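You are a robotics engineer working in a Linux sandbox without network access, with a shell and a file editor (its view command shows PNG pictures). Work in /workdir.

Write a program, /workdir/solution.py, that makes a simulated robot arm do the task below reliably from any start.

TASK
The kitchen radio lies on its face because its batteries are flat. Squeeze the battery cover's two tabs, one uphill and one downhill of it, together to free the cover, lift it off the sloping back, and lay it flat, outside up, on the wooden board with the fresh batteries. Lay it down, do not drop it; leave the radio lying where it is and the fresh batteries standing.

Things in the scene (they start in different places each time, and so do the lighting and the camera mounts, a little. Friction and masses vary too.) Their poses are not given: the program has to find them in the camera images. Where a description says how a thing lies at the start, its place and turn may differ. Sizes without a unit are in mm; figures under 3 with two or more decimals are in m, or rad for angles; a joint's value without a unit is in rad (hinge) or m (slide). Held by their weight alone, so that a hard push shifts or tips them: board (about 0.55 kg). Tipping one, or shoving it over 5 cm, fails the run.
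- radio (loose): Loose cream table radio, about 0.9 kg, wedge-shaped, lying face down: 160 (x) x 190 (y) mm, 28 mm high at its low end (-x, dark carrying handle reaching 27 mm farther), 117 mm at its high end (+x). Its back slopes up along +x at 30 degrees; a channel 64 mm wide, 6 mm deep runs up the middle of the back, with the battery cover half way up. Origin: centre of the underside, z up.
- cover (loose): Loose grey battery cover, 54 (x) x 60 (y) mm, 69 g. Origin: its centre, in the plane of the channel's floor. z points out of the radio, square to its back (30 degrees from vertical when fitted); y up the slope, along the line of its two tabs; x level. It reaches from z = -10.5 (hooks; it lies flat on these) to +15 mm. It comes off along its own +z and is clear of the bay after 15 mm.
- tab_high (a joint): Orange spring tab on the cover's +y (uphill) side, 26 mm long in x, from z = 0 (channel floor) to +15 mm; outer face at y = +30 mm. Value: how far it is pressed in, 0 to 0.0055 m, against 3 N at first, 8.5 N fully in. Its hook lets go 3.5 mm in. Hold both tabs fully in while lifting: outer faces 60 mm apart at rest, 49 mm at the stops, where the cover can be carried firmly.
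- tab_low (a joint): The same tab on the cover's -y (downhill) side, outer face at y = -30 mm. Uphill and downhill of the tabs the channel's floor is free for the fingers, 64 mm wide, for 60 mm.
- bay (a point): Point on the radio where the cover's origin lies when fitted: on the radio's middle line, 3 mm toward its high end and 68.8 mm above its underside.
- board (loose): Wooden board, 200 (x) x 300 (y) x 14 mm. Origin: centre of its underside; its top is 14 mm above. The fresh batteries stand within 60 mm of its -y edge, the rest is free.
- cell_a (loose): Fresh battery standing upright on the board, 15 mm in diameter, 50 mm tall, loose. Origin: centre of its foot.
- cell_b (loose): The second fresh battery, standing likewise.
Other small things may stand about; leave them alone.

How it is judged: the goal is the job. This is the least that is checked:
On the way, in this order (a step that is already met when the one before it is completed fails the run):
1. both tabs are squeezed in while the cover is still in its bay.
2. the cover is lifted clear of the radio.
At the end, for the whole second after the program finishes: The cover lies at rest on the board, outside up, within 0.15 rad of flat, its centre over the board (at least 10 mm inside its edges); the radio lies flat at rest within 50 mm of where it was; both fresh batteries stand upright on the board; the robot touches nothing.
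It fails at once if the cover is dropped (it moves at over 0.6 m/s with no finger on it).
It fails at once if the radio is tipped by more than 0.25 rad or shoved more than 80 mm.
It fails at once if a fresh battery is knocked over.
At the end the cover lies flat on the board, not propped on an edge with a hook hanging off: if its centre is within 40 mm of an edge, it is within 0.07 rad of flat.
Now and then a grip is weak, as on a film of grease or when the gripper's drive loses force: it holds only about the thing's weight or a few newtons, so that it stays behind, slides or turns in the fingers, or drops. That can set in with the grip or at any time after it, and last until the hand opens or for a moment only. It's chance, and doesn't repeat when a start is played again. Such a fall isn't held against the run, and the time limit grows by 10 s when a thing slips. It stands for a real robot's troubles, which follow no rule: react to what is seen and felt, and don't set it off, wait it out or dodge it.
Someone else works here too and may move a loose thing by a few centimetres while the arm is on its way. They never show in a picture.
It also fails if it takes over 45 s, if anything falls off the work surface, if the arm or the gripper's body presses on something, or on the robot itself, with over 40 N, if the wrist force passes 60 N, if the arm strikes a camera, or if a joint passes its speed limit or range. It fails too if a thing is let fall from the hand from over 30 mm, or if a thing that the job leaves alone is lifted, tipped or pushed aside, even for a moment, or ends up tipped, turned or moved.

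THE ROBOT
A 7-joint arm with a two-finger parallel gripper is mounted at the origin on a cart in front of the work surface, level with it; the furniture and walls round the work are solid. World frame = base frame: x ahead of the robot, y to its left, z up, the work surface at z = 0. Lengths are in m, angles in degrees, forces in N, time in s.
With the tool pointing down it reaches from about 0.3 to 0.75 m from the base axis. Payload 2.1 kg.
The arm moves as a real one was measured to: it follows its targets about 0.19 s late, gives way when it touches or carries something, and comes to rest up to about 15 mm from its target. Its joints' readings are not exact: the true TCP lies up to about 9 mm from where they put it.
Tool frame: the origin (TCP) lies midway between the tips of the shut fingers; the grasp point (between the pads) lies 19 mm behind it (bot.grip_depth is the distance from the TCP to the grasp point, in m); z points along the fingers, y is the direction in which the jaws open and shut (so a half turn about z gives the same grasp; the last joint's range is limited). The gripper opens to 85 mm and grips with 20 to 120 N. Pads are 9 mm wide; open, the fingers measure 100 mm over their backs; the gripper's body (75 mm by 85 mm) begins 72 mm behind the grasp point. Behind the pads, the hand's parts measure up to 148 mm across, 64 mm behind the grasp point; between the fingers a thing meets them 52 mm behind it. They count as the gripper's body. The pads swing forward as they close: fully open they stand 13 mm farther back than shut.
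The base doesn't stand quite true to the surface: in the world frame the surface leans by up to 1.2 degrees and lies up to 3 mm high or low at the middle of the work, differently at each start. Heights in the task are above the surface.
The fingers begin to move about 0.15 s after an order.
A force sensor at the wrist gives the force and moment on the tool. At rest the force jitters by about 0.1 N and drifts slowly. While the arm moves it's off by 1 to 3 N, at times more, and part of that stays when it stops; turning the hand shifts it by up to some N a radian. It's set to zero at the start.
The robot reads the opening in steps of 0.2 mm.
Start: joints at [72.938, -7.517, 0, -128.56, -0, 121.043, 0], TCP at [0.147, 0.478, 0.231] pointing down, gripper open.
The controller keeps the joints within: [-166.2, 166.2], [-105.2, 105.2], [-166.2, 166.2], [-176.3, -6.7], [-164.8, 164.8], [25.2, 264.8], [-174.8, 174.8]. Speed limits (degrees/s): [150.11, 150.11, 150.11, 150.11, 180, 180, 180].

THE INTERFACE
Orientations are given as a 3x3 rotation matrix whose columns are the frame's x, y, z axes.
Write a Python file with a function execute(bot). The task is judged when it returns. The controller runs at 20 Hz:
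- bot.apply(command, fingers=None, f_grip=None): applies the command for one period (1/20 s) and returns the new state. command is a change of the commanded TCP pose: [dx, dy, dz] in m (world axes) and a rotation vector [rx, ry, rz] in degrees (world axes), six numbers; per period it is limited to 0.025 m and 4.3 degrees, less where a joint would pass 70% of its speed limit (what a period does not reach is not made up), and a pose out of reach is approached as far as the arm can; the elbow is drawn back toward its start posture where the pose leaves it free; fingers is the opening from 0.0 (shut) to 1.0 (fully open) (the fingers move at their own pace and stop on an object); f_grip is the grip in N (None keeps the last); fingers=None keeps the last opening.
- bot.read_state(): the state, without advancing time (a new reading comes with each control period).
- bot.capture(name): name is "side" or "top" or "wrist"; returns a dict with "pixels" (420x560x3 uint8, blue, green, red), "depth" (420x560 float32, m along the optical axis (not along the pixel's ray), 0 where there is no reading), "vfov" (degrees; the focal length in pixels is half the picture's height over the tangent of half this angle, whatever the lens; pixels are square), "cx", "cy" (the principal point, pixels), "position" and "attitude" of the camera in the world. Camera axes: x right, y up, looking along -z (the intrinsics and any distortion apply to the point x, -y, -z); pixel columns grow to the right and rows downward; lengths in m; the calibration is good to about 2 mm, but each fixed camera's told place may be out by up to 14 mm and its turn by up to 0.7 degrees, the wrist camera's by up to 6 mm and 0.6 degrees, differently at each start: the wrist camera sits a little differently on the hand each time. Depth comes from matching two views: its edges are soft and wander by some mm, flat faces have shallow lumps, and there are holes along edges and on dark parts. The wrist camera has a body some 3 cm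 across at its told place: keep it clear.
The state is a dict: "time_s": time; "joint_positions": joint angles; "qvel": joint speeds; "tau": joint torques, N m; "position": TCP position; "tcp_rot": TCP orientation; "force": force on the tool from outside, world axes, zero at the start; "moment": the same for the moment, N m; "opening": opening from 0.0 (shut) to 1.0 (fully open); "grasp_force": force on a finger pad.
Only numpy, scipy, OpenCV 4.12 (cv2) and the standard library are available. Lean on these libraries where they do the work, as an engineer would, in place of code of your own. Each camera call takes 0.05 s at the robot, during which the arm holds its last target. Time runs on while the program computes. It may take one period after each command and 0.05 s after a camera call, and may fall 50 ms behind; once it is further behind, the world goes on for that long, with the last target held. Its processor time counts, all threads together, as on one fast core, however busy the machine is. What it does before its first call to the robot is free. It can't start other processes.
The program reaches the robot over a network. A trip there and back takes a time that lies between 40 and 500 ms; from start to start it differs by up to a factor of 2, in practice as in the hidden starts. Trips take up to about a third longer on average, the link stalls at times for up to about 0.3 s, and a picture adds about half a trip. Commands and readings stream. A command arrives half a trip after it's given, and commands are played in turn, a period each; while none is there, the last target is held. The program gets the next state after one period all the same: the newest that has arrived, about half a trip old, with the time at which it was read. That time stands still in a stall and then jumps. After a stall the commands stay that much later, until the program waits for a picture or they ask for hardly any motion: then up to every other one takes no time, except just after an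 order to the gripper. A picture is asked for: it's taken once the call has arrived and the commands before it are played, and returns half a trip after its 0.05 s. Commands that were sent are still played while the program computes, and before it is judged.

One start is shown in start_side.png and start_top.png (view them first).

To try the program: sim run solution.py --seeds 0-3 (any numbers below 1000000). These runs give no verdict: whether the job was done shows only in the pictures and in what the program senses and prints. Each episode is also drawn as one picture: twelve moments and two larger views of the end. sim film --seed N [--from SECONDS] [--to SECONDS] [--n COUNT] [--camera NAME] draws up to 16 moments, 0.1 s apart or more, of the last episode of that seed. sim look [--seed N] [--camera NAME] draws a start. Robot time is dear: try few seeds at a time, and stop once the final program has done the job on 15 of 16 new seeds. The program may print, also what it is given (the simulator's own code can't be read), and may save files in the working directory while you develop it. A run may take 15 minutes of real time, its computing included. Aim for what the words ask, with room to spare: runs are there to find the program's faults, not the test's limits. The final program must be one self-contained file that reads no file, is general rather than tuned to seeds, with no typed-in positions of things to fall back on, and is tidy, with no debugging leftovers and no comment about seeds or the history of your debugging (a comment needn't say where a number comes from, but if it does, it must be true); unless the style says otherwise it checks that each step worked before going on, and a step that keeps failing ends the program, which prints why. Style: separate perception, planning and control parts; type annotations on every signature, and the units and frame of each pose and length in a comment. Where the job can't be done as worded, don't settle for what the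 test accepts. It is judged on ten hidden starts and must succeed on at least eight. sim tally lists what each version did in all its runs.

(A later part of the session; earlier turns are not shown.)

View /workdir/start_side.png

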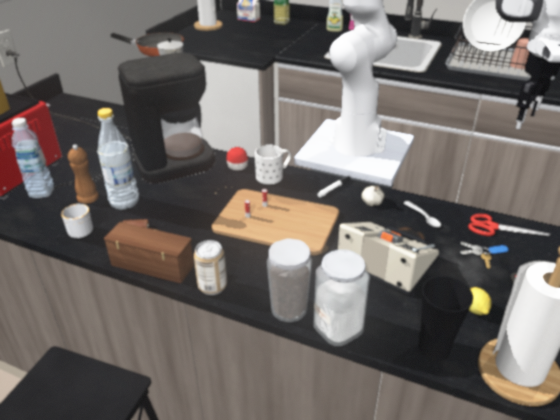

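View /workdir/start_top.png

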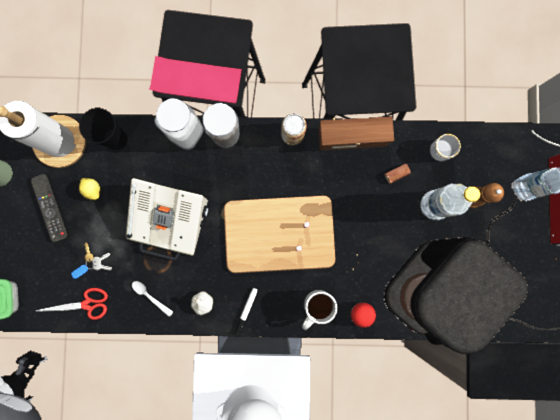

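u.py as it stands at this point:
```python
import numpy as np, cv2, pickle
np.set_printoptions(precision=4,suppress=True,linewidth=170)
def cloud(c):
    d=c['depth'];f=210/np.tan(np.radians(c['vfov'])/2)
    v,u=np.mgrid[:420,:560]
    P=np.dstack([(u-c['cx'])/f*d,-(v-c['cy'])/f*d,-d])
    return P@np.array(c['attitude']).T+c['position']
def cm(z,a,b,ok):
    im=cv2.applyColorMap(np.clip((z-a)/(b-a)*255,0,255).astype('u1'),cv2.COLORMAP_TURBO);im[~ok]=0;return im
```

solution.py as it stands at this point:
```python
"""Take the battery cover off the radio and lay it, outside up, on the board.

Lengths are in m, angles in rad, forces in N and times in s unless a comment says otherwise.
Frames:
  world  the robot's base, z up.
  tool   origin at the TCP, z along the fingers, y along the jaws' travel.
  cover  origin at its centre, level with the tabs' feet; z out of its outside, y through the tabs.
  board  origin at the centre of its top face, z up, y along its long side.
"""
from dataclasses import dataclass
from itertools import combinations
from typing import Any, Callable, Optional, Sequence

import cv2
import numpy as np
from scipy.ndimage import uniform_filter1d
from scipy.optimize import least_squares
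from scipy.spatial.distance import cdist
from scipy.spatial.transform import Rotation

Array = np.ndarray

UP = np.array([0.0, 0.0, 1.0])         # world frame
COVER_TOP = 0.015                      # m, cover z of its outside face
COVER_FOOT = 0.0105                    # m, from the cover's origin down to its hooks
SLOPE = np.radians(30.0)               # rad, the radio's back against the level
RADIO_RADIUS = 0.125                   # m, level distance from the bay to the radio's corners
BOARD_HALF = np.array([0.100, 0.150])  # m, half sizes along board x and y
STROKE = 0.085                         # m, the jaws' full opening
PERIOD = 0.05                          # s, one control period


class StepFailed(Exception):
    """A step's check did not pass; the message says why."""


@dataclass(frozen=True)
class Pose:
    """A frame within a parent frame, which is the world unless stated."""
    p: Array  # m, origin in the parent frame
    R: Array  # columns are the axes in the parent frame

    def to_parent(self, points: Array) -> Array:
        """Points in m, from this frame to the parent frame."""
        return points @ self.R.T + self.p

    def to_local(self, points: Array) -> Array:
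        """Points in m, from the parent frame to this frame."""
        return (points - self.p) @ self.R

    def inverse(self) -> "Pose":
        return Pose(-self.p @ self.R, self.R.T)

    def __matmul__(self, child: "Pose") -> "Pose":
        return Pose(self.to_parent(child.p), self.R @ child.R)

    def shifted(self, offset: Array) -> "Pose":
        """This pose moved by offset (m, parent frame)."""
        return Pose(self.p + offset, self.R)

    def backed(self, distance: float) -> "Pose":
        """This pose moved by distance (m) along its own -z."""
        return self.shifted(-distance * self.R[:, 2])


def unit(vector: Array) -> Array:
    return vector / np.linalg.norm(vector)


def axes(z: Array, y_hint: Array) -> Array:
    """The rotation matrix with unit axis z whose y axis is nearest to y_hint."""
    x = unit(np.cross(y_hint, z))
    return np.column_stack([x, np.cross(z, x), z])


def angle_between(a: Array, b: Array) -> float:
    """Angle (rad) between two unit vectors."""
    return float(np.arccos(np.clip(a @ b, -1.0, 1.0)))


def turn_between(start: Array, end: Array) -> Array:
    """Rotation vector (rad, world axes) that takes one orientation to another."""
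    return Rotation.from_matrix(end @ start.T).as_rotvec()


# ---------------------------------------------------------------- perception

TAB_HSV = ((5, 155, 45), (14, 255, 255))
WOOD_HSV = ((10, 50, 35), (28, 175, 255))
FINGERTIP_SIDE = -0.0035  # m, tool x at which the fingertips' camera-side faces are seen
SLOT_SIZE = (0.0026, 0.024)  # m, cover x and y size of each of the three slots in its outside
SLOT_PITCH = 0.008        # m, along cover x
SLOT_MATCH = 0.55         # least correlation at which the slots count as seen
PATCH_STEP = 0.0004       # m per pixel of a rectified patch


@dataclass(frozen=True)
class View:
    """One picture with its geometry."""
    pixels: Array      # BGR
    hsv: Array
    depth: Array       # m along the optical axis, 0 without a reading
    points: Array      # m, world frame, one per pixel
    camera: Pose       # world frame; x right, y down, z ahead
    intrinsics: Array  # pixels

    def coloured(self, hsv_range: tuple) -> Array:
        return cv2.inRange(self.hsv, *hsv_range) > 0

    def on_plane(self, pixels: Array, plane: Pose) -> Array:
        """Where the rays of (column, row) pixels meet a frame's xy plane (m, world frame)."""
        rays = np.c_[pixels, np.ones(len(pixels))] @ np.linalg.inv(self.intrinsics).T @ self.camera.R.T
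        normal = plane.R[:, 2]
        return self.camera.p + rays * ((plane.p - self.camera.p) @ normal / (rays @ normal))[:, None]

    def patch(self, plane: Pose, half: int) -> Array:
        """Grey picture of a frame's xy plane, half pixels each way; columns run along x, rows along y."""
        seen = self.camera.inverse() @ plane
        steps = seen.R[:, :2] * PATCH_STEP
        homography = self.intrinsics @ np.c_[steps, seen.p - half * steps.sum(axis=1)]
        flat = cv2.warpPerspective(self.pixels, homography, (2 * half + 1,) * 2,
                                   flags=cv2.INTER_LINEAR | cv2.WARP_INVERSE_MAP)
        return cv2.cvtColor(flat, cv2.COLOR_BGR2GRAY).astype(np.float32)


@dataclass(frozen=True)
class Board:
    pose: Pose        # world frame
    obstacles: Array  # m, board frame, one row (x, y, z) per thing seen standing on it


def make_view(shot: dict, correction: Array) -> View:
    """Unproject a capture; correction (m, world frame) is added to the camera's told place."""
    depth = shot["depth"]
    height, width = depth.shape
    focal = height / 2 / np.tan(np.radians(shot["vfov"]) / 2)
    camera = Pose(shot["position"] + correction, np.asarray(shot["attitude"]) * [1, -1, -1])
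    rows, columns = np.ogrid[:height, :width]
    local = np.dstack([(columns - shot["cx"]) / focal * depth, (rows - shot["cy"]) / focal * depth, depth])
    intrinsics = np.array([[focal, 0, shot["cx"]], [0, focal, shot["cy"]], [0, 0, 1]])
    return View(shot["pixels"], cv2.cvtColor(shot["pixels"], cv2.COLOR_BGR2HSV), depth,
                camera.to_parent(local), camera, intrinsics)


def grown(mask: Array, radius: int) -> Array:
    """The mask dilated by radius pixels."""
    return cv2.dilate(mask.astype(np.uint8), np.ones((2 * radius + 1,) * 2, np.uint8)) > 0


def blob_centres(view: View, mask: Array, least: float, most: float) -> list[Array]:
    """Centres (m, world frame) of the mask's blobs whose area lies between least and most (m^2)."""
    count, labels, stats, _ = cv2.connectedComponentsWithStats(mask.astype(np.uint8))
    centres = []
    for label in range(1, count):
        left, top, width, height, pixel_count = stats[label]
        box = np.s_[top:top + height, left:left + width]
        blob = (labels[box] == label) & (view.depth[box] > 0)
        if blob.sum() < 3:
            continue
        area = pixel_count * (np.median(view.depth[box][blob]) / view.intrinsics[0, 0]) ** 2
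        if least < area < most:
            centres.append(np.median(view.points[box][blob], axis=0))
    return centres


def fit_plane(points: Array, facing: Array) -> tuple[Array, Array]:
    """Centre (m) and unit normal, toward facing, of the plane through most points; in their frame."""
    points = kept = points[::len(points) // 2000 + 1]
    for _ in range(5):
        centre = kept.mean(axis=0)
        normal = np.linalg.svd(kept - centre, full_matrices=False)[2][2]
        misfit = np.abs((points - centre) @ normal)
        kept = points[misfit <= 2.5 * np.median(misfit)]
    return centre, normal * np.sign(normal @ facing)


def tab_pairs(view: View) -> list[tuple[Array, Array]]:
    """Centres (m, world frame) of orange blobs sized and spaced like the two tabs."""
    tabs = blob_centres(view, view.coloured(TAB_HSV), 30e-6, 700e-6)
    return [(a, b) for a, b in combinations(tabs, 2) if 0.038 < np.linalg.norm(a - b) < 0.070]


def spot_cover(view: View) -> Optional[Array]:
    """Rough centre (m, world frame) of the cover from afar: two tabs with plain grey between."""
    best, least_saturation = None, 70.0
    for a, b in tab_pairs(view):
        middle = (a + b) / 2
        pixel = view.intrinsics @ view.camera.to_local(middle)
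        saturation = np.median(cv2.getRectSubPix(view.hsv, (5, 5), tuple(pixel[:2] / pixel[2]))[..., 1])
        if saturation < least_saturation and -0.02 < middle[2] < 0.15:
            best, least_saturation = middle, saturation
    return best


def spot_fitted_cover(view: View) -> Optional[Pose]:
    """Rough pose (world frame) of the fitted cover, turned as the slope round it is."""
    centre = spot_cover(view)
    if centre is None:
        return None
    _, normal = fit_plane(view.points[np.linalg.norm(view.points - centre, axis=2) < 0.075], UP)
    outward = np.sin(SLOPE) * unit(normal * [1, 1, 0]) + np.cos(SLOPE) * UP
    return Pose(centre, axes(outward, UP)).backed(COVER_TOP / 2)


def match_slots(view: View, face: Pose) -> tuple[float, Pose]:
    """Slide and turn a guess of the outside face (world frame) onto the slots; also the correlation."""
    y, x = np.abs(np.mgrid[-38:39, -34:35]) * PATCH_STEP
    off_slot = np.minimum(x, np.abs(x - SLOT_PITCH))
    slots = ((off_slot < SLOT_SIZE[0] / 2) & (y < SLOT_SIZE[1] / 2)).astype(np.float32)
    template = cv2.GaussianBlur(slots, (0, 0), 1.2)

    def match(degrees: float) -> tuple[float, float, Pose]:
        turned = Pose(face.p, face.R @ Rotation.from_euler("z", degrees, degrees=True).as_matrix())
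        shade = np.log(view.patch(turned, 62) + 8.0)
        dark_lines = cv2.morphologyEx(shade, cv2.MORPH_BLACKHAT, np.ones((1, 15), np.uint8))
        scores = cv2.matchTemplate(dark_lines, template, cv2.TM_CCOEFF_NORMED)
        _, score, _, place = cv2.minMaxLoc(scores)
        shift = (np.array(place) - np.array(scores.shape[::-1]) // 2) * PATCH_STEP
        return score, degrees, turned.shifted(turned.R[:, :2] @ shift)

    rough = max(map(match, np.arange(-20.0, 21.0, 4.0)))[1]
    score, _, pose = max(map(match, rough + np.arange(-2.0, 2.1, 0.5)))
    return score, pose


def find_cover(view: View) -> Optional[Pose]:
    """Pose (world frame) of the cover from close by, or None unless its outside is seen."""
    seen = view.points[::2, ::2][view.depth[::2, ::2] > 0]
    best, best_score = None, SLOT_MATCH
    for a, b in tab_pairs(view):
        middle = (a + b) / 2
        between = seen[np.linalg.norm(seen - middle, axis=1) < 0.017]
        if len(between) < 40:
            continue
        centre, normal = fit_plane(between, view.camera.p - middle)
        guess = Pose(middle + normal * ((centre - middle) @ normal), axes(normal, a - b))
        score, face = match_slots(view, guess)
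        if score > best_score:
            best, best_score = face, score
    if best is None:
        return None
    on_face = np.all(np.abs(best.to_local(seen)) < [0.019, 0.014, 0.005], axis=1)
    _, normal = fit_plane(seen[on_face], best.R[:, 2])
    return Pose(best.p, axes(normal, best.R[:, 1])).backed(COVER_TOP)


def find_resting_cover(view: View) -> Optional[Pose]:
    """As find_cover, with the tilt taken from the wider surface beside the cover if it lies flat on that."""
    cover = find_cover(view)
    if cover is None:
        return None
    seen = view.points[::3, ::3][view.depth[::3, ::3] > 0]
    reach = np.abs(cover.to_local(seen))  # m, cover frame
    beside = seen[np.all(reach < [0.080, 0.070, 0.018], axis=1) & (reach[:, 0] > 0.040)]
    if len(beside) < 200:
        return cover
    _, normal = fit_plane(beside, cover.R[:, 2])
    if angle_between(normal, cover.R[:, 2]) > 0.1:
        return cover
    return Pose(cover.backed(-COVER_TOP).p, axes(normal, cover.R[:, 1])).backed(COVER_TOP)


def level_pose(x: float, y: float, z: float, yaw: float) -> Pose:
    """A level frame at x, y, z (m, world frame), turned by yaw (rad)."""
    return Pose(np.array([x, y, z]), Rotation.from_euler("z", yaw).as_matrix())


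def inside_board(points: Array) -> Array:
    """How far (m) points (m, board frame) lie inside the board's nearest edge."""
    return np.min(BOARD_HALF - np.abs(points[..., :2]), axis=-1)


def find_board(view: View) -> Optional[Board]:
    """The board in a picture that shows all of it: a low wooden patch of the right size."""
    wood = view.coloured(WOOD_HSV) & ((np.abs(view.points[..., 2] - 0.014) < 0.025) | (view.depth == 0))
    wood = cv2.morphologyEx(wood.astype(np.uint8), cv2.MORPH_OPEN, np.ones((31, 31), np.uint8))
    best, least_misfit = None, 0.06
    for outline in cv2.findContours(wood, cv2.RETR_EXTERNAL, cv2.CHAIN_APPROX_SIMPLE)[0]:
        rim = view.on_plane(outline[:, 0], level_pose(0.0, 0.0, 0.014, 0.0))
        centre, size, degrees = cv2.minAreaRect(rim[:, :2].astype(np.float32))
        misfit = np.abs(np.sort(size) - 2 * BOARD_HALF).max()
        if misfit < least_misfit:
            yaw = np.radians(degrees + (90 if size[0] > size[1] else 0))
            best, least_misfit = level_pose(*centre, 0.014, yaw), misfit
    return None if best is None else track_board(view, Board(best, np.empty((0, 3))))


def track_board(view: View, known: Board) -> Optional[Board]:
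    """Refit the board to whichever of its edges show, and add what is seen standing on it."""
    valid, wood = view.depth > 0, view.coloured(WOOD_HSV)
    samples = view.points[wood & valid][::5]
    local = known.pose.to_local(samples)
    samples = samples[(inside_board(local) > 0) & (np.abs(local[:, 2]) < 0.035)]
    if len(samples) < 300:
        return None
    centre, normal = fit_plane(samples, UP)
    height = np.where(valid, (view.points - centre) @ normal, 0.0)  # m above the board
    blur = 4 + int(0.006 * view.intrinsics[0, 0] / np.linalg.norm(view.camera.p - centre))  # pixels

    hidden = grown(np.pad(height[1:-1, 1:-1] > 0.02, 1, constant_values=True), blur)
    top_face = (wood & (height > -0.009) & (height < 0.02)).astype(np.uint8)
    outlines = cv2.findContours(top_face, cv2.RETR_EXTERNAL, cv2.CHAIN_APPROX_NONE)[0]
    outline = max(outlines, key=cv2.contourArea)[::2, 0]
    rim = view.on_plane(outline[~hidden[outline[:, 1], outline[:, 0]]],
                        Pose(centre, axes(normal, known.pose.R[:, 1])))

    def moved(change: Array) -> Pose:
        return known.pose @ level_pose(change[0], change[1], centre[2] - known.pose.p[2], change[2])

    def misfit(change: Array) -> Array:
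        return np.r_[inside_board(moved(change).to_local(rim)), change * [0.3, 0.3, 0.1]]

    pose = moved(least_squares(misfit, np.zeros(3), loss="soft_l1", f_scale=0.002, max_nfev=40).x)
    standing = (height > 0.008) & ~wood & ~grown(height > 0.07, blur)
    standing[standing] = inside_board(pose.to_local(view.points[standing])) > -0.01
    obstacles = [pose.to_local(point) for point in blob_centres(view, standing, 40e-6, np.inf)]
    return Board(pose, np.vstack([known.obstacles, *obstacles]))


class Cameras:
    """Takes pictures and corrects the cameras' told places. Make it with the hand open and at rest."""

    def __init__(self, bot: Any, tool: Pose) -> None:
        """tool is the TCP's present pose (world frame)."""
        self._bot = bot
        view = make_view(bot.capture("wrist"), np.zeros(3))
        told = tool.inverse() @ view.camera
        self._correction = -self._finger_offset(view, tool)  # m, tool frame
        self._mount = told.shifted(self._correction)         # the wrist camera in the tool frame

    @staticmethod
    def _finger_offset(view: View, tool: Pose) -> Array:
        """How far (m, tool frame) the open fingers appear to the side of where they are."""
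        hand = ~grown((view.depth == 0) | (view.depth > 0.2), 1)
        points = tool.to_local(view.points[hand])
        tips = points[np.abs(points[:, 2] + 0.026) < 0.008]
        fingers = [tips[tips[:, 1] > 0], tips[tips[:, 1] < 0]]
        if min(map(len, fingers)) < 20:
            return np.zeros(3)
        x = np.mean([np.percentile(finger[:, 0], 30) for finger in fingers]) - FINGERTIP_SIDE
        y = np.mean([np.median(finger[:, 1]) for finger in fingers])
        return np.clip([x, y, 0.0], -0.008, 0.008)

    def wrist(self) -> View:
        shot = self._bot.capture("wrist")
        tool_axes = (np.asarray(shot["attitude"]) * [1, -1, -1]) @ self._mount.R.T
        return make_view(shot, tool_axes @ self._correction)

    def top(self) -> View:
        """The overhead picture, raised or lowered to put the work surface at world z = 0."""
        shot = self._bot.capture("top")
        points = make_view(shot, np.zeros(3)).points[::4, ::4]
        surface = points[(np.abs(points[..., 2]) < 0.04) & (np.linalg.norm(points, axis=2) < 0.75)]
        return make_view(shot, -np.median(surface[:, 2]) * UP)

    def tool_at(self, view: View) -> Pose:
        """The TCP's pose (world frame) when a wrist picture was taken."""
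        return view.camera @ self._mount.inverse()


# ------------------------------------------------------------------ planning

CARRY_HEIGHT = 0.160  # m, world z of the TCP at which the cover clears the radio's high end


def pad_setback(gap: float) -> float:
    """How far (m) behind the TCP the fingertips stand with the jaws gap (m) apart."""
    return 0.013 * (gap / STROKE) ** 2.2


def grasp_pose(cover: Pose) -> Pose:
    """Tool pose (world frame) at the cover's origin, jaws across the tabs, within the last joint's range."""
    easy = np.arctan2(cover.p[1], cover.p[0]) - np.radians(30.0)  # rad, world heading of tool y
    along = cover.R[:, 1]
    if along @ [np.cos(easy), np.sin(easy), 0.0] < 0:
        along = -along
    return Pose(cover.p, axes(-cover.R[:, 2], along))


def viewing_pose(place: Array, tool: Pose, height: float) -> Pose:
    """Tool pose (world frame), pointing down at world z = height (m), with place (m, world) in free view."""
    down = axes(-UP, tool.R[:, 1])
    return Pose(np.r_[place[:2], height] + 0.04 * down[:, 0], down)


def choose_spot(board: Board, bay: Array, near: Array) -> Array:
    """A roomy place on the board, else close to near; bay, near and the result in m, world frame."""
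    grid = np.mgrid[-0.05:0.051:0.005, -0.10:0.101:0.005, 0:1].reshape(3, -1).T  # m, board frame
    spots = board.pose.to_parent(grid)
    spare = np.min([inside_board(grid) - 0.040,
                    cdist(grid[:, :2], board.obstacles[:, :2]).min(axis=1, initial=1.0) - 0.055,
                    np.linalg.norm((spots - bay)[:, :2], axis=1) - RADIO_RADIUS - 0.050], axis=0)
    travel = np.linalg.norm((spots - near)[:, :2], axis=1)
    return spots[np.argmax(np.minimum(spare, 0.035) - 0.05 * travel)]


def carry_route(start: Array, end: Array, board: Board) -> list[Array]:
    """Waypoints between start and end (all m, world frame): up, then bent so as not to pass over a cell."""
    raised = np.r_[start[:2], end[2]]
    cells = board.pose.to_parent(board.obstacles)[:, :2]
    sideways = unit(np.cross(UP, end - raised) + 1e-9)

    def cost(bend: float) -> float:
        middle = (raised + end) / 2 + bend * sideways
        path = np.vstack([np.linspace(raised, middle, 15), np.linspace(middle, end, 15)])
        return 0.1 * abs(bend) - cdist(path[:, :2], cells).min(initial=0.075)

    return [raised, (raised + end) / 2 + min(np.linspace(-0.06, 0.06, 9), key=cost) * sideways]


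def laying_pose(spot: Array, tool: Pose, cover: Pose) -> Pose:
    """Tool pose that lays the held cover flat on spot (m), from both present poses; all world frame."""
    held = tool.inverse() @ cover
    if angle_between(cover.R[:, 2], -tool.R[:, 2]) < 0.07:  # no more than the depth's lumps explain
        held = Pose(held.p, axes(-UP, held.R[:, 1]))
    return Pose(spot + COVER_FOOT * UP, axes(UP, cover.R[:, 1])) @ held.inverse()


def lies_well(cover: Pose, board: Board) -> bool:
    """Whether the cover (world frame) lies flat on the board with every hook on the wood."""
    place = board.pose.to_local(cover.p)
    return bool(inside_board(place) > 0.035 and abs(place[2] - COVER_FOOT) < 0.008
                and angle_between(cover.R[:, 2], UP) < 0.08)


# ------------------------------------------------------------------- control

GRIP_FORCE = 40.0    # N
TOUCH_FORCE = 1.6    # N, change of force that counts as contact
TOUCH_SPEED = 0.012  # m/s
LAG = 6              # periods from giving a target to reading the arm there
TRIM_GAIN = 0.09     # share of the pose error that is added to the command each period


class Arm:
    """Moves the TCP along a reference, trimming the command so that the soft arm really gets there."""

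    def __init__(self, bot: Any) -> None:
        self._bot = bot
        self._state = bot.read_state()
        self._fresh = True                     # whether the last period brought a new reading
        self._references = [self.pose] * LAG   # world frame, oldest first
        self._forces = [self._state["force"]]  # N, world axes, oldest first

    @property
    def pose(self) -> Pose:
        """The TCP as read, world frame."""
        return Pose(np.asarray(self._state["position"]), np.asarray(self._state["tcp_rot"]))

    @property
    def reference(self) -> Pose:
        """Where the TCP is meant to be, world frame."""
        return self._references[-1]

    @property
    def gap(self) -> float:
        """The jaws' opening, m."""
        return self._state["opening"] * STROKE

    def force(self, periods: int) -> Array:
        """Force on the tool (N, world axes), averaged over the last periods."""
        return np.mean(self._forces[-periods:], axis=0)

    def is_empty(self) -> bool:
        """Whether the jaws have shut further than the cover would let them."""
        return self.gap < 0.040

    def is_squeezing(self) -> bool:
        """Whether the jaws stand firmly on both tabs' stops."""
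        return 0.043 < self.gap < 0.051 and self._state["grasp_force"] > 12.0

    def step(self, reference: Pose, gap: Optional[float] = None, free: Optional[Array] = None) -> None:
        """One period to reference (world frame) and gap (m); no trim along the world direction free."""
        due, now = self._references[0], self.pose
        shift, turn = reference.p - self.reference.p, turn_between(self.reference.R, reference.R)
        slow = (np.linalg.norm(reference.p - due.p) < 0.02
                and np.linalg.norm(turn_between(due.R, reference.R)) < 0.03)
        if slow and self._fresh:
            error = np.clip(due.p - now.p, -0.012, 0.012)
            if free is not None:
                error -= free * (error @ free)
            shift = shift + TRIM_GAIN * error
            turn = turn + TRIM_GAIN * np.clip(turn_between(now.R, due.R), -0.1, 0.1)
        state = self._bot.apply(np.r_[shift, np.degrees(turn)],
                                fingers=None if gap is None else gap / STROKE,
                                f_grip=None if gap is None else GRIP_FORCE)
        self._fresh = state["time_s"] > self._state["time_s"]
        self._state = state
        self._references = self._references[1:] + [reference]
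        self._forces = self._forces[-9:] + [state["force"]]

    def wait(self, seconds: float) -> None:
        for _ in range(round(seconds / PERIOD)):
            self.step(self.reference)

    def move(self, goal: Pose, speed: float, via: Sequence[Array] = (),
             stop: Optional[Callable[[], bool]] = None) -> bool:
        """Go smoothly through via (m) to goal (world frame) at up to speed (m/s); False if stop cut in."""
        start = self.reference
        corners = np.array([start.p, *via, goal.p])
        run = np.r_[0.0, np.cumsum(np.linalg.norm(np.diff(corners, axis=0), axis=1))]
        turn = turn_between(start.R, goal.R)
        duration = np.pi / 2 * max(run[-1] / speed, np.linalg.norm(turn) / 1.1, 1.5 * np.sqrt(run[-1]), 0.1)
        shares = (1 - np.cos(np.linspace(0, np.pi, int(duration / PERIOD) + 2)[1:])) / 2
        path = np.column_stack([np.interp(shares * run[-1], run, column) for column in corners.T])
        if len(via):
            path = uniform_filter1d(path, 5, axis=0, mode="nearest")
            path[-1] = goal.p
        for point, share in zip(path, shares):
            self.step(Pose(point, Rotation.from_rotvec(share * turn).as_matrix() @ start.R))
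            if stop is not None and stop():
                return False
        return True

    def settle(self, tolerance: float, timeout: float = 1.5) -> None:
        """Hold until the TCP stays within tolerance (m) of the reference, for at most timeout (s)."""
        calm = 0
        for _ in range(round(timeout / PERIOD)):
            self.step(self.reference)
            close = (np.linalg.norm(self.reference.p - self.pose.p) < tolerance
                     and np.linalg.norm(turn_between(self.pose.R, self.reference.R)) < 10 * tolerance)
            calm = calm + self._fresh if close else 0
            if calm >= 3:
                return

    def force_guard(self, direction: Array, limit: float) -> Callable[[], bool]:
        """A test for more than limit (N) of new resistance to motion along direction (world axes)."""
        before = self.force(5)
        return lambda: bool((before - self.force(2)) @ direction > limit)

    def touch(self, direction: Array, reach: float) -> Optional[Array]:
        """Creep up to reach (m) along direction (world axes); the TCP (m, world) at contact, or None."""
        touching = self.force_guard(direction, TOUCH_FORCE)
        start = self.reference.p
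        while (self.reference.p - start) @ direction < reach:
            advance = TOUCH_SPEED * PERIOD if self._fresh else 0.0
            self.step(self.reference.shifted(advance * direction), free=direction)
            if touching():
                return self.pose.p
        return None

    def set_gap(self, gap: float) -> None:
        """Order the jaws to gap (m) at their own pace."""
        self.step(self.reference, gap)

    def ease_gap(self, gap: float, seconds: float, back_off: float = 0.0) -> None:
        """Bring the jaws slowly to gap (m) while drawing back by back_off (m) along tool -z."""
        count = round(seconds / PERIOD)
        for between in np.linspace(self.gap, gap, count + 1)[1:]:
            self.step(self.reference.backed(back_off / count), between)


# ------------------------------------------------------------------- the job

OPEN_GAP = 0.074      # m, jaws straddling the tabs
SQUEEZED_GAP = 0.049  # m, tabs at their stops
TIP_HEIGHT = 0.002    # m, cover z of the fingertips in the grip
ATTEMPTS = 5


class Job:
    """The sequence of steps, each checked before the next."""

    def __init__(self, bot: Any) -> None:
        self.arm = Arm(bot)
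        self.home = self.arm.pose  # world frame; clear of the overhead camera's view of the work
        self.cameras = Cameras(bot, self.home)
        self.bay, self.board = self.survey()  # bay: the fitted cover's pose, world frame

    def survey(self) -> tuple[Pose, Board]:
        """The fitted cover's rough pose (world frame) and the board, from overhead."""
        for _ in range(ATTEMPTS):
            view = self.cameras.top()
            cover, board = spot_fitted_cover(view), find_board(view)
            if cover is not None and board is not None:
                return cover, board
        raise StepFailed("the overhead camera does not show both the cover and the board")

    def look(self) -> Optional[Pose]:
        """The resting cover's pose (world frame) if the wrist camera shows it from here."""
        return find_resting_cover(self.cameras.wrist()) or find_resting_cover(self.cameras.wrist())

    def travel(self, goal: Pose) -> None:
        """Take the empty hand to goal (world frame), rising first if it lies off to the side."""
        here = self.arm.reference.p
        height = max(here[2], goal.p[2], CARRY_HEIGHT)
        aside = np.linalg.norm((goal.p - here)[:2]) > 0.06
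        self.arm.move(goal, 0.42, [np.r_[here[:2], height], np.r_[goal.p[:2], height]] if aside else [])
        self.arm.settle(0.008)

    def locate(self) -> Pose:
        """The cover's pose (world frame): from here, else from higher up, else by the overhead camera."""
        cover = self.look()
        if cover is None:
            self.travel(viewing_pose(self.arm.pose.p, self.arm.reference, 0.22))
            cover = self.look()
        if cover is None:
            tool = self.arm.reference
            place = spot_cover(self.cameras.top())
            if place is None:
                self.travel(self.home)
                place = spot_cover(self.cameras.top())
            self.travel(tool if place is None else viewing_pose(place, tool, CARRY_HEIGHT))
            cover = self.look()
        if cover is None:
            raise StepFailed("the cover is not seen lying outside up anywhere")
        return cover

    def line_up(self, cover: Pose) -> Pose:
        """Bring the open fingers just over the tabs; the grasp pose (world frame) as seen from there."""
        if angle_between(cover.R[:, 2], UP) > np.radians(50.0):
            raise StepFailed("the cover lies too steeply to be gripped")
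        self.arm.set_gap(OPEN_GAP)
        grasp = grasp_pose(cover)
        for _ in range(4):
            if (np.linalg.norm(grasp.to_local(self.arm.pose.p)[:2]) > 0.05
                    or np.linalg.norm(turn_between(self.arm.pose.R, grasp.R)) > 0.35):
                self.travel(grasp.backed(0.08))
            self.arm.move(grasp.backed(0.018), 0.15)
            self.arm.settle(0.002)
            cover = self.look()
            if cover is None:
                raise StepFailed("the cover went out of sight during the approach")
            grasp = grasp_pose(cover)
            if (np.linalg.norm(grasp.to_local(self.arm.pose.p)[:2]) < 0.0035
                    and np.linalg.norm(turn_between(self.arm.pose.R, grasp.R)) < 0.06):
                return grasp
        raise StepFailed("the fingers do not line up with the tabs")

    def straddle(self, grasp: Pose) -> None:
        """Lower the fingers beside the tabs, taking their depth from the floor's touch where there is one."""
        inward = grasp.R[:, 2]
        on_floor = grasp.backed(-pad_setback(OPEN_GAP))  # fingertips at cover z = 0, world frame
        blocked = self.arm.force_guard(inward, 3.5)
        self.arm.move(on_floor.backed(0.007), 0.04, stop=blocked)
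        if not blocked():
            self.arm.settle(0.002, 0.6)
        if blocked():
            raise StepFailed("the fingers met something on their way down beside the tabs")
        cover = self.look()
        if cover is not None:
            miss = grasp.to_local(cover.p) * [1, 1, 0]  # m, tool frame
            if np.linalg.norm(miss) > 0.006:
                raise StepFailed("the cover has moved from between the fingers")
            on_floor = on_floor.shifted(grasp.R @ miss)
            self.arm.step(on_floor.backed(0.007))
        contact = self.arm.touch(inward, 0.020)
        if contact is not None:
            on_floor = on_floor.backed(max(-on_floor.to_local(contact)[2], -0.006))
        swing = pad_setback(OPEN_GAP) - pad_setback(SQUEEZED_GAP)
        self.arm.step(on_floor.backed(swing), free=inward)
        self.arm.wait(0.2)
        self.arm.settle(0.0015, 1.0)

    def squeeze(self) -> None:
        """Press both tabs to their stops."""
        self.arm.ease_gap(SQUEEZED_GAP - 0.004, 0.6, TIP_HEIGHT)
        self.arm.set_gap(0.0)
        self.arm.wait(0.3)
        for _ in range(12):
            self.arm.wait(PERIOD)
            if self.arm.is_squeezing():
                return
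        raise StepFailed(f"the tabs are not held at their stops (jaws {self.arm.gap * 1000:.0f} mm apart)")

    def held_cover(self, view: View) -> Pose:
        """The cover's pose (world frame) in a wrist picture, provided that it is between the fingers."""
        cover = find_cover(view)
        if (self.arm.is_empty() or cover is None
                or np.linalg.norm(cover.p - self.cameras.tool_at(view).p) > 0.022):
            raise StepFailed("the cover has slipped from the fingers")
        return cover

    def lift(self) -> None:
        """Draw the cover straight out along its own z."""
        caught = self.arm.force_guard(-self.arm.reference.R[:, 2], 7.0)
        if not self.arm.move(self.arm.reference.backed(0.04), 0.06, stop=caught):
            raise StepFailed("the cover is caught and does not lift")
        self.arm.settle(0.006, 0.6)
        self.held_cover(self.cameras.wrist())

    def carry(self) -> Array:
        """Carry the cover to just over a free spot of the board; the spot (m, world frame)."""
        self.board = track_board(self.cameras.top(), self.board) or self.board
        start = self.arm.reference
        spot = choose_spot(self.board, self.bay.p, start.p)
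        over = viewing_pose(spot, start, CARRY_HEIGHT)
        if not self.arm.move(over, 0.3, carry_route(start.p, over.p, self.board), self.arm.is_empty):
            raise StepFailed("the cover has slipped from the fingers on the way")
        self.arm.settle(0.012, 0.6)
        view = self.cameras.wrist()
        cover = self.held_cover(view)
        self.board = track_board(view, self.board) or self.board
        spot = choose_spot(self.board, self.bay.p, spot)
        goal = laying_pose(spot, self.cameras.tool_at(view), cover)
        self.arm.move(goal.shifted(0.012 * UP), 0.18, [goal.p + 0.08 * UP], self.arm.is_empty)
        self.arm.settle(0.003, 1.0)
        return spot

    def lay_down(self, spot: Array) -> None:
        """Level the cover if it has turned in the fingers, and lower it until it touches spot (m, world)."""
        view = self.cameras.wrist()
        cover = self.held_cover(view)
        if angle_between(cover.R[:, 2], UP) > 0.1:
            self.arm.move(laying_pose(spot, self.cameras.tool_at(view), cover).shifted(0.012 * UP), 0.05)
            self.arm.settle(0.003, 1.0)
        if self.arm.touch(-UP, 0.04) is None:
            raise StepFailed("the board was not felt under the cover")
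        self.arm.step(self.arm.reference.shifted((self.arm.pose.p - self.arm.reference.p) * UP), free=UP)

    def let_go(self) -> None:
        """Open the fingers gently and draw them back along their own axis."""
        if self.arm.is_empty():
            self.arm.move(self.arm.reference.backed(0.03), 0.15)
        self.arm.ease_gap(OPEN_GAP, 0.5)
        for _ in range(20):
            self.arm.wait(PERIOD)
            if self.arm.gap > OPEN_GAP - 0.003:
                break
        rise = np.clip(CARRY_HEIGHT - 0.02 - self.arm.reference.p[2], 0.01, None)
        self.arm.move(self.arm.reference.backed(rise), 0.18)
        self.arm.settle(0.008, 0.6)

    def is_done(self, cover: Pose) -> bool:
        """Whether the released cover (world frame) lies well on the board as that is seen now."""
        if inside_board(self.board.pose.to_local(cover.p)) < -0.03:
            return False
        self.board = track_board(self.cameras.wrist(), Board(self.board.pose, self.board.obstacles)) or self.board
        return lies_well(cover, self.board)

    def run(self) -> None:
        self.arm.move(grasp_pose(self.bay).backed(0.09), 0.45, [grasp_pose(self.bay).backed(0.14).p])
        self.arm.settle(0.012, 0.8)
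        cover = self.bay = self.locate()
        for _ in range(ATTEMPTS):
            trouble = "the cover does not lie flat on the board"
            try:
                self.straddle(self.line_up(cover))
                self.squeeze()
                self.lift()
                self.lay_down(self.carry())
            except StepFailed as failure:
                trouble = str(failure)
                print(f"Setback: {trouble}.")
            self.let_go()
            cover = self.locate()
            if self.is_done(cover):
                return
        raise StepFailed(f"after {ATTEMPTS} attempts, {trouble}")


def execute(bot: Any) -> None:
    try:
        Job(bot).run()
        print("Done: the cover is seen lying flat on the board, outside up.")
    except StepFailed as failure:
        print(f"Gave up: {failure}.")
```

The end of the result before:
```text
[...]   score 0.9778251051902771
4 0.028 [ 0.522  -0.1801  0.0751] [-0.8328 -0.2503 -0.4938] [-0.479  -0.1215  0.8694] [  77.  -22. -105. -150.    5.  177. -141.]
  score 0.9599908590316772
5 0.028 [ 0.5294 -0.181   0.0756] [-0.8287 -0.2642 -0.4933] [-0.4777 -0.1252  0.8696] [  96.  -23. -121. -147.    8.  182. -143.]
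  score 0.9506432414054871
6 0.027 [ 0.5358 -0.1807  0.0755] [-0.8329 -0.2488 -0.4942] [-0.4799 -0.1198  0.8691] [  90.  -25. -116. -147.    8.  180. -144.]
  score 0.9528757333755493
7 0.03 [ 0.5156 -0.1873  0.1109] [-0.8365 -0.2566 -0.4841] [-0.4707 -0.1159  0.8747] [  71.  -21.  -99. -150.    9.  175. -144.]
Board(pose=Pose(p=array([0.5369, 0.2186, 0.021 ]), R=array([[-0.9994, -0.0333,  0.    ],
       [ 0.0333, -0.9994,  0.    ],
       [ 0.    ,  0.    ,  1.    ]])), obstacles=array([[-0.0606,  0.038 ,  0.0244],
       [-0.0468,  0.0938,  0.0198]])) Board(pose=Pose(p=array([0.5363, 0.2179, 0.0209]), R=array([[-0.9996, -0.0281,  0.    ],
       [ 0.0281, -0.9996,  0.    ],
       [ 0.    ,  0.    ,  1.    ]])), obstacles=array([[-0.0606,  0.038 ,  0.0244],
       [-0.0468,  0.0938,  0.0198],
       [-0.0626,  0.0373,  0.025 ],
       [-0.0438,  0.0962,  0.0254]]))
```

```bash
cd /workdir; cat > kin.py <<'E'
from u import *
from solution import *
DH=[(0,.333,0),(0,0,-90),(0,.316,90),(.0825,0,90),(-.0825,.384,-90),(0,0,90),(.088,0,90)]
def chain(q):
    T=np.eye(4);o=[]
    for (a,d,al),t in zip(DH,q):
        ca,sa,c,s=np.cos(np.radians(al)),np.sin(np.radians(al)),np.cos(t),np.sin(t)
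        T=T@np.array([[c,-s,0,a],[s*ca,c*ca,-sa,-sa*d],[s*sa,c*sa,ca,ca*d],[0,0,0,1]]);o.append(T)
    return o
log,caps=pickle.load(open('data/r45149.pkl','rb'))
s=caps[0][2];q0=np.radians(s['joint_positions']);T=np.eye(4);T[:3,:3]=s['tcp_rot'];T[:3,3]=s['position']
TO=np.linalg.inv(chain(q0)[-1])@T
def step(q,P,k=.05):
    for it in range(3):
        C=chain(q);T=C[-1]@TO
        J=np.array([np.r_[np.cross(c[:3,2],T[:3,3]-c[:3,3]),c[:3,2]] for c in C]).T;Ji=np.linalg.pinv(J)
        q=q+Ji@np.r_[P.p-T[:3,3],turn_between(T[:3,:3],P.R)]+(it==0)*k*(np.eye(7)-Ji@J)@(q0-q)
    return q
def go(q,P,n=50):
    T=chain(q)[-1]@TO;r=turn_between(T[:3,:3],P.R)
    for a in np.r_[np.linspace(0,1,n),np.ones(25)]:q=step(q,Pose(T[:3,3]*(1-a)+a*P.p,Rotation.from_rotvec(a*r).as_matrix()@T[:3,:3]))
    return q
if __name__=='__main__':
    for i in range(0,330,15):print(i,log[i][3]['joint_positions'].round())
    for x,y,yaw in [(.522,-.18,15)]+[(x,y,a) for x in(.46,.58) for y in(-.2,.2) for a in(-25,25)]:
        a=np.radians(yaw);c=Pose(np.array([x,y,.07]),axes(np.array([-.5*np.cos(a),-.5*np.sin(a),.866025]),UP));g=grasp_pose(c)
        q=go(q0,g.backed(.08));q2=go(q,g);q3=go(q2,viewing_pose(np.array([.52,.2 if y<0 else -.07,0]),g,.16))
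        print(x,y,yaw,*(np.degrees(k).round().astype(int) for k in(q,q2,q3)),'elbow',chain(q2)[3][:3,3].round(2),'wrist',chain(q)[5][:3,3].round(2))
E
python3 kin.py
```

```text
0 [  73.   -7.   -0. -129.   -0.  121.    0.]
15 [  71.  -11.   -1. -134.   -2.  122.   -3.]
30 [  47.  -43.  -21. -167.  -31.  133.  -36.]
45 [  35.  -41.  -71. -163.  -54.  159.  -90.]
60 [  41.  -35.  -79. -158.  -42.  165. -105.]
75 [  43.  -30.  -78. -158.  -27.  169. -117.]
90 [  69.  -26. -101. -151.  -16.  175. -129.]
105 [  70.  -25. -101. -151.   -9.  175. -133.]
120 [  71.  -24. -101. -150.   -4.  175. -137.]
135 [  76.  -22. -105. -150.    0.  177. -138.]
150 [  77.  -22. -105. -150.    3.  177. -139.]
165 [  77.  -22. -105. -150.    4.  177. -141.]
180 [  79.  -22. -106. -150.    6.  178. -142.]
195 [  86.  -22. -113. -149.    6.  180. -142.]
210 [  93.  -23. -119. -148.    7.  181. -142.]
225 [  96.  -23. -121. -147.    8.  182. -143.]
240 [  93.  -25. -119. -147.    8.  182. -144.]
255 [  91.  -25. -117. -147.    8.  181. -144.]
270 [  91.  -25. -117. -147.    8.  180. -144.]
285 [  90.  -25. -116. -147.    8.  180. -144.]
300 [  90.  -25. -116. -147.    8.  180. -144.]
315 [  76.  -22. -103. -149.    8.  176. -144.]
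0.522 -0.18 15 [  52  -43  -90 -149  -54  159 -100] [  71  -50 -109 -140  -78  160  -83] [ 131  -40  -97 -118  -45  115  -50] elbow [-0.01 -0.27  0.51] wrist [ 0.26 -0.23  0.35]
0.46 -0.2 -25 [  11  -20  -49 -162  -75  172  -31] [ -43    8   10 -139 -134  184   37] [  42   12  -19 -116    5  127  -45] elbow [ 0.1  -0.07  0.63] wrist [ 0.22 -0.17  0.37]
0.46 -0.2 25 [  39  -55  -87 -151  -51  146 -121] [  56  -54 -104 -147  -65  156 -111] [ 129  -39  -96 -120  -44  116  -60] elbow [-0.08 -0.27  0.5 ] wrist [ 0.21 -0.27  0.36]
0.46 0.2 -25 [  50  -10  -13 -151  -54  144   15] [  52    5  -23 -147  -66  156   24] [  32    5  -35 -126    4  130  -71] elbow [0.09 0.06 0.64] wrist [0.27 0.19 0.41]
0.46 0.2 25 [  40  -16  -30 -165  -54  180  -52] [ -16    9   28 -140 -131  183   28] [ -93   35   94 -130  -41  120  -89] elbow [0.13 0.   0.63] wrist [0.26 0.05 0.36]
0.58 -0.2 -25 [  25    2  -47 -148  -28  179  -59] [  -4   18  -20 -139  -34  187  -52] [  41   12  -18 -116    5  127  -44] elbow [ 0.17 -0.04  0.61] wrist [ 0.33 -0.13  0.36]
0.58 -0.2 25 [  66  -55  -97 -133  -54  146 -112] [  78  -62 -108 -127  -68  149 -103] [ 129  -40  -95 -120  -45  116  -60] elbow [ 0.02 -0.3   0.46] wrist [ 0.33 -0.28  0.36]
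0.58 0.2 -25 [  52    6  -24 -134  -47  150    2] [  55   20  -33 -130  -44  163    1] [  30    5  -34 -126    3  130  -71] elbow [0.14 0.12 0.6 ] wrist [0.37 0.2  0.4 ]
0.58 0.2 25 [  48    1  -25 -147   38  178 -129] [   1   18   10 -139  -35  187  -69] [  31   -2  -35 -133   -1  131 -118] elbow [0.18 0.02 0.61] wrist [0.33 0.14 0.36]
```

```bash
cd /workdir; cat > k2.py <<'E'
from kin import *
for k,mode in ((0,0),(.005,0),(.02,0),(.05,0),(.1,0),(.3,0),(.02,1),(.05,1),(.1,1)):
    q=q0.copy();P=Pose(s['position'],s['tcp_rot']);out=[]
    for i,(c,_,_,st) in enumerate(log):
        P=Pose(P.p+c[:3]*min(1,.025/(1e-9+np.linalg.norm(c[:3]))),Rotation.from_rotvec(c[3:],degrees=True).as_matrix()@P.R)
        q=step(q,P,k*(1 if mode==0 else min(1,np.linalg.norm(c[:3])/.01)))
        if i in(25,62,120,165,225,330):out.append(np.degrees(q).round().astype(int))
    print(k,mode,*out)
print('true',*[log[i][3]['joint_positions'].round().astype(int) for i in(30,62,120,165,225,330)])
E
python3 k2.py
```

```text
0 0 [  46  -51  -23 -172  -34  135  -39] [  44  -41  -83 -156  -55  161  -96] [  68  -37 -105 -145  -57  168  -97] [  71  -35 -109 -144  -58  171  -93] [  86  -35 -123 -140  -63  176  -88] [  65  -38 -102 -145  -55  166  -97]
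0.005 0 [  46  -51  -23 -172  -34  135  -39] [  43  -40  -82 -156  -55  162  -97] [  68  -39 -105 -144  -59  167  -96] [  70  -38 -107 -144  -64  169  -90] [  81  -42 -118 -138  -75  170  -80] [  64  -46 -101 -143  -67  159  -90]
0.02 0 [  46  -51  -23 -172  -34  135  -39] [  43  -40  -82 -157  -54  162  -97] [  67  -42 -104 -144  -65  164  -92] [  68  -44 -105 -142  -72  163  -85] [  76  -51 -112 -137  -83  161  -77] [  63  -49 -100 -143  -70  157  -88]
0.05 0 [  46  -51  -23 -172  -34  135  -39] [  43  -39  -82 -157  -53  162  -98] [  66  -46 -103 -143  -69  161  -90] [  67  -47 -104 -142  -74  161  -83] [  75  -53 -111 -137  -85  159  -76] [  63  -47 -100 -143  -68  159  -89]
0.1 0 [  46  -51  -23 -172  -34  135  -39] [  43  -40  -82 -157  -53  162  -97] [  65  -47 -103 -143  -70  160  -89] [  67  -47 -104 -142  -75  161  -83] [  74  -54 -111 -137  -85  159  -76] [  64  -46 -101 -143  -67  159  -89]
0.3 0 [  45  -51  -22 -173  -33  135  -39] [  43  -40  -82 -157  -54  162  -97] [  65  -47 -103 -143  -70  160  -89] [  67  -47 -104 -142  -75  161  -83] [  74  -54 -110 -137  -85  159  -76] [  64  -46 -101 -143  -67  159  -90]
0.02 1 [  46  -51  -23 -172  -34  135  -39] [  43  -40  -82 -157  -54  162  -97] [  68  -37 -105 -145  -56  169  -98] [  72  -34 -109 -145  -57  171  -94] [  86  -36 -122 -140  -64  176  -87] [  65  -39 -102 -145  -58  165  -95]
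0.05 1 [  46  -51  -23 -172  -34  135  -39] [  43  -39  -82 -157  -52  163  -99] [  68  -37 -105 -145  -56  169  -98] [  72  -35 -109 -144  -58  171  -94] [  85  -38 -121 -139  -68  174  -85] [  64  -42 -102 -144  -62  163  -93]
0.1 1 [  46  -51  -23 -172  -34  135  -39] [  43  -38  -81 -157  -51  163  -99] [  68  -38 -105 -145  -58  168  -97] [  71  -36 -108 -144  -60  170  -92] [  81  -42 -118 -138  -74  170  -81] [  64  -46 -101 -143  -67  160  -90]
true [  47  -43  -21 -167  -31  133  -36] [  41  -34  -78 -158  -40  165 -107] [  71  -24 -101 -150   -4  175 -137] [  77  -22 -105 -150    4  177 -141] [  96  -23 -121 -147    8  182 -143] [  71  -21  -99 -150    9  175 -144]
```

```bash
cd /workdir; python3 - <<'E'
s=open('solution.py').read()
s=s.replace('''        self.arm.move(grasp_pose(self.bay).backed(0.09), 0.45, [grasp_pose(self.bay).backed(0.14).p])
''','''        hover = grasp_pose(self.bay).backed(0.08)
        self.arm.move(hover, 0.45, [swing_point(self.home.p, hover.p)])
''')
s=s.replace('''def choose_spot(''','''def swing_point(start: Array, end: Array) -> Array:
    """A waypoint between start and end (all m, world frame) that keeps the hand high and off the base."""
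    radius = (np.linalg.norm(start[:2]) + np.linalg.norm(end[:2])) / 2
    return np.r_[radius * unit((start + end)[:2]), max(start[2], end[2])]


def choose_spot(''')
s=s.replace("-0.012, 0.012)","-0.03, 0.03)").replace("Board(self.board.pose, self.board.obstacles))","self.board)")
open('solution.py','w').write(s)
E
cat >> rec.py <<'E'
np.set_printoptions(precision=1,suppress=True)
def _wrap(cls,n):
    f=getattr(cls,n)
    def g(self,*a,**k):
        r=None
        try:
            r=f(self,*a,**k);return r
        finally:
            A=getattr(self,'arm',self);s=A._state
            x=r.p*1e3 if isinstance(r,Pose) else r*1e3 if isinstance(r,np.ndarray) else r
            if n in('held_cover','look') and r is not None:
                h=A.pose.inverse()@r;x=f"{x} intool {h.p*1e3} tilt {np.degrees(h.R[:2,2])} {np.degrees(h.R[0,1]):.1f}"
            print(f"{s['time_s']:.1f} {n} -> {x} err {(A.reference.p-A.pose.p)@A.pose.R*1e3} gap {A.gap*1e3:.1f} gf {s['grasp_force']:.0f}",s['joint_positions'].astype(int) if n in('squeeze','lay_down') else '')
    setattr(cls,n,g)
for _n in 'look straddle squeeze held_cover carry lay_down is_done'.split():_wrap(Job,_n)
_wrap(Arm,'touch')
E
cat solution.py rec.py > dev.py; sim run dev.py --seeds 0-1
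```

```text
seed 0: ran (20.18 s, 0.11 s of it while the program computed)
  peaks (forces smoothed over 0.04 s; joint_speed as a share of its limit): {'wrist_N': 4.15, 'joint_speed': 0.5}
  printed:
    2.3 look -> [554.  192.5  78. ] intool [ 2.7  5.6 68.2] tilt [-0.6 -1.6] -1.6 err [4.4 2.9 1.2] gap 85.0 gf 0 
    4.5 look -> [553.4 191.5  77.8] intool [-3.  -0.9 16.1] tilt [ 0.2 -0. ] 0.3 err [-1.9 -0.5 -2. ] gap 74.0 gf 0 
    6.0 look -> [552.7 191.2  77.5] intool [ 0.4 -0.1 -3. ] tilt [-0.2 -0. ] -0.5 err [ 0.9  0.5 -0.3] gap 74.0 gf 0 
    7.2 touch -> [558.1 189.8  68. ] err [-0.1  0.   3. ] gap 74.0 gf 1 
    8.4 straddle -> None err [-4.4 -0.  -3.1] gap 74.0 gf 0 
    9.4 squeeze -> None err [-4.8 -1.4  0.7] gap 46.1 gf 41 [  30   13  -10 -135  -69  164   11]
    10.7 held_cover -> [529.  188.6 113.9] intool [-5.7 -0.3 -4.8] tilt [0.8 0.5] 1.2 err [ 2.9 -0.   1.2] gap 46.1 gf 41 
    13.0 held_cover -> [540.1 -30.8 164.2] intool [-3.2  1.2 -1.3] tilt [0.7 0.7] 0.7 err [4.9 4.5 2.8] gap 46.1 gf 41 
    14.8 carry -> [536.  -71.2  19.9] err [-1.  -0.9  0.4] gap 46.1 gf 41 
    14.8 held_cover -> [538.1 -70.9  42.8] intool [-5.4  1.3 -2.2] tilt [0.8 0.6] 1.1 err [-1.  -0.9  0.4] gap 46.1 gf 41 
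    16.3 touch -> [536.  -63.9  29.2] err [-1.7  1.7  5.2] gap 46.1 gf 41 
    16.4 lay_down -> None err [-1.7  1.2  0. ] gap 46.1 gf 41 [  -1   18   -5 -129    4  147  -84]
    18.4 look -> [536.9 -70.   30.9] intool [ -6.4  -6.2 105.9] tilt [-0.2  0. ] -1.1 err [-1.5 -5.2 -3.2] gap 74.0 gf 0 
    18.4 is_done -> True err [-1.5 -5.2 -3.2] gap 74.0 gf 0 
    Done: the cover is seen lying flat on the board, outside up.
    rec 10805
seed 1: ran (23.73 s, 0.05 s of it while the program computed)
  peaks (forces smoothed over 0.04 s; joint_speed as a share of its limit): {'wrist_N': 5.79, 'joint_speed': 0.47}
  printed:
    3.3 look -> [ 519.  -180.5   72.8] intool [-26.4  19.5  73.9] tilt [-0.6 -1.2] -2.9 err [-2.5  8.7  0.5] gap 85.0 gf 0 
    5.8 look -> [ 518.3 -182.5   72.6] intool [ 3.4 -1.8 17.2] tilt [-0.  -0.1] 0.2 err [ 5.1 -0.6 -0.3] gap 74.0 gf 0 
    6.7 look -> [ 518.5 -182.1   72.8] intool [-0.3 -1.3 16.9] tilt [0.1 0.1] -0.1 err [-0.6 -1.6 -1. ] gap 74.0 gf 0 
    8.3 look -> [ 518.4 -182.3   73. ] intool [ 0.4  1.9 -1.7] tilt [-0.6 -0.5] -0.2 err [0.5 1.9 1.1] gap 74.0 gf 0 
    9.6 touch -> [ 523.5 -180.3   63.2] err [-0.7  0.1  3.6] gap 74.0 gf 3 
    10.8 straddle -> None err [ 2.3 -4.  -1. ] gap 74.0 gf 0 
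    11.8 squeeze -> None err [ 0.4 -1.2  0.6] gap 46.1 gf 41 [  87  -23 -114 -148    7  179 -147]
    13.0 held_cover -> [ 497.1 -190.2  107.5] intool [-1.3 -1.  -3.8] tilt [-0.1  0.7] 0.1 err [1.  1.8 0.8] gap 46.1 gf 41 
    16.3 held_cover -> [496.6 248.9 159.2] intool [ 0.5  2.6 -2.3] tilt [-0.2  1.1] -0.1 err [ 3.2  5.4 -3.2] gap 46.1 gf 41 
    18.3 carry -> [530.1 214.4  18.4] err [-1.8 -1.  -0.2] gap 46.1 gf 41 
    18.3 held_cover -> [532.3 216.3  41.1] intool [-2.   1.7 -2.1] tilt [-0.1  0.7] -0.3 err [-1.8 -1.  -0.2] gap 46.1 gf 41 
    20.0 touch -> [529.  216.4  26.5] err [-0.9  0.4  5.3] gap 46.1 gf 41 
    20.0 lay_down -> None err [-0.9  0.3 -0. ] gap 46.1 gf 41 [  24   22   -1 -122    1  145  -86]
    22.1 look -> [530.9 216.1  28.7] intool [ -3.8  -4.5 108.2] tilt [0.5 1. ] -0.3 err [-2.4 -3.9 -3.1] gap 74.0 gf 0 
    22.1 is_done -> True err [-2.4 -3.9 -3.1] gap 74.0 gf 0 
    Done: the cover is seen lying flat on the board, outside up.
    rec 10805
seed 0 drawn, picture: /workdir/pics/film_7_0.png
seed 1 drawn, picture: /workdir/pics/film_7_1.png
2 run
```

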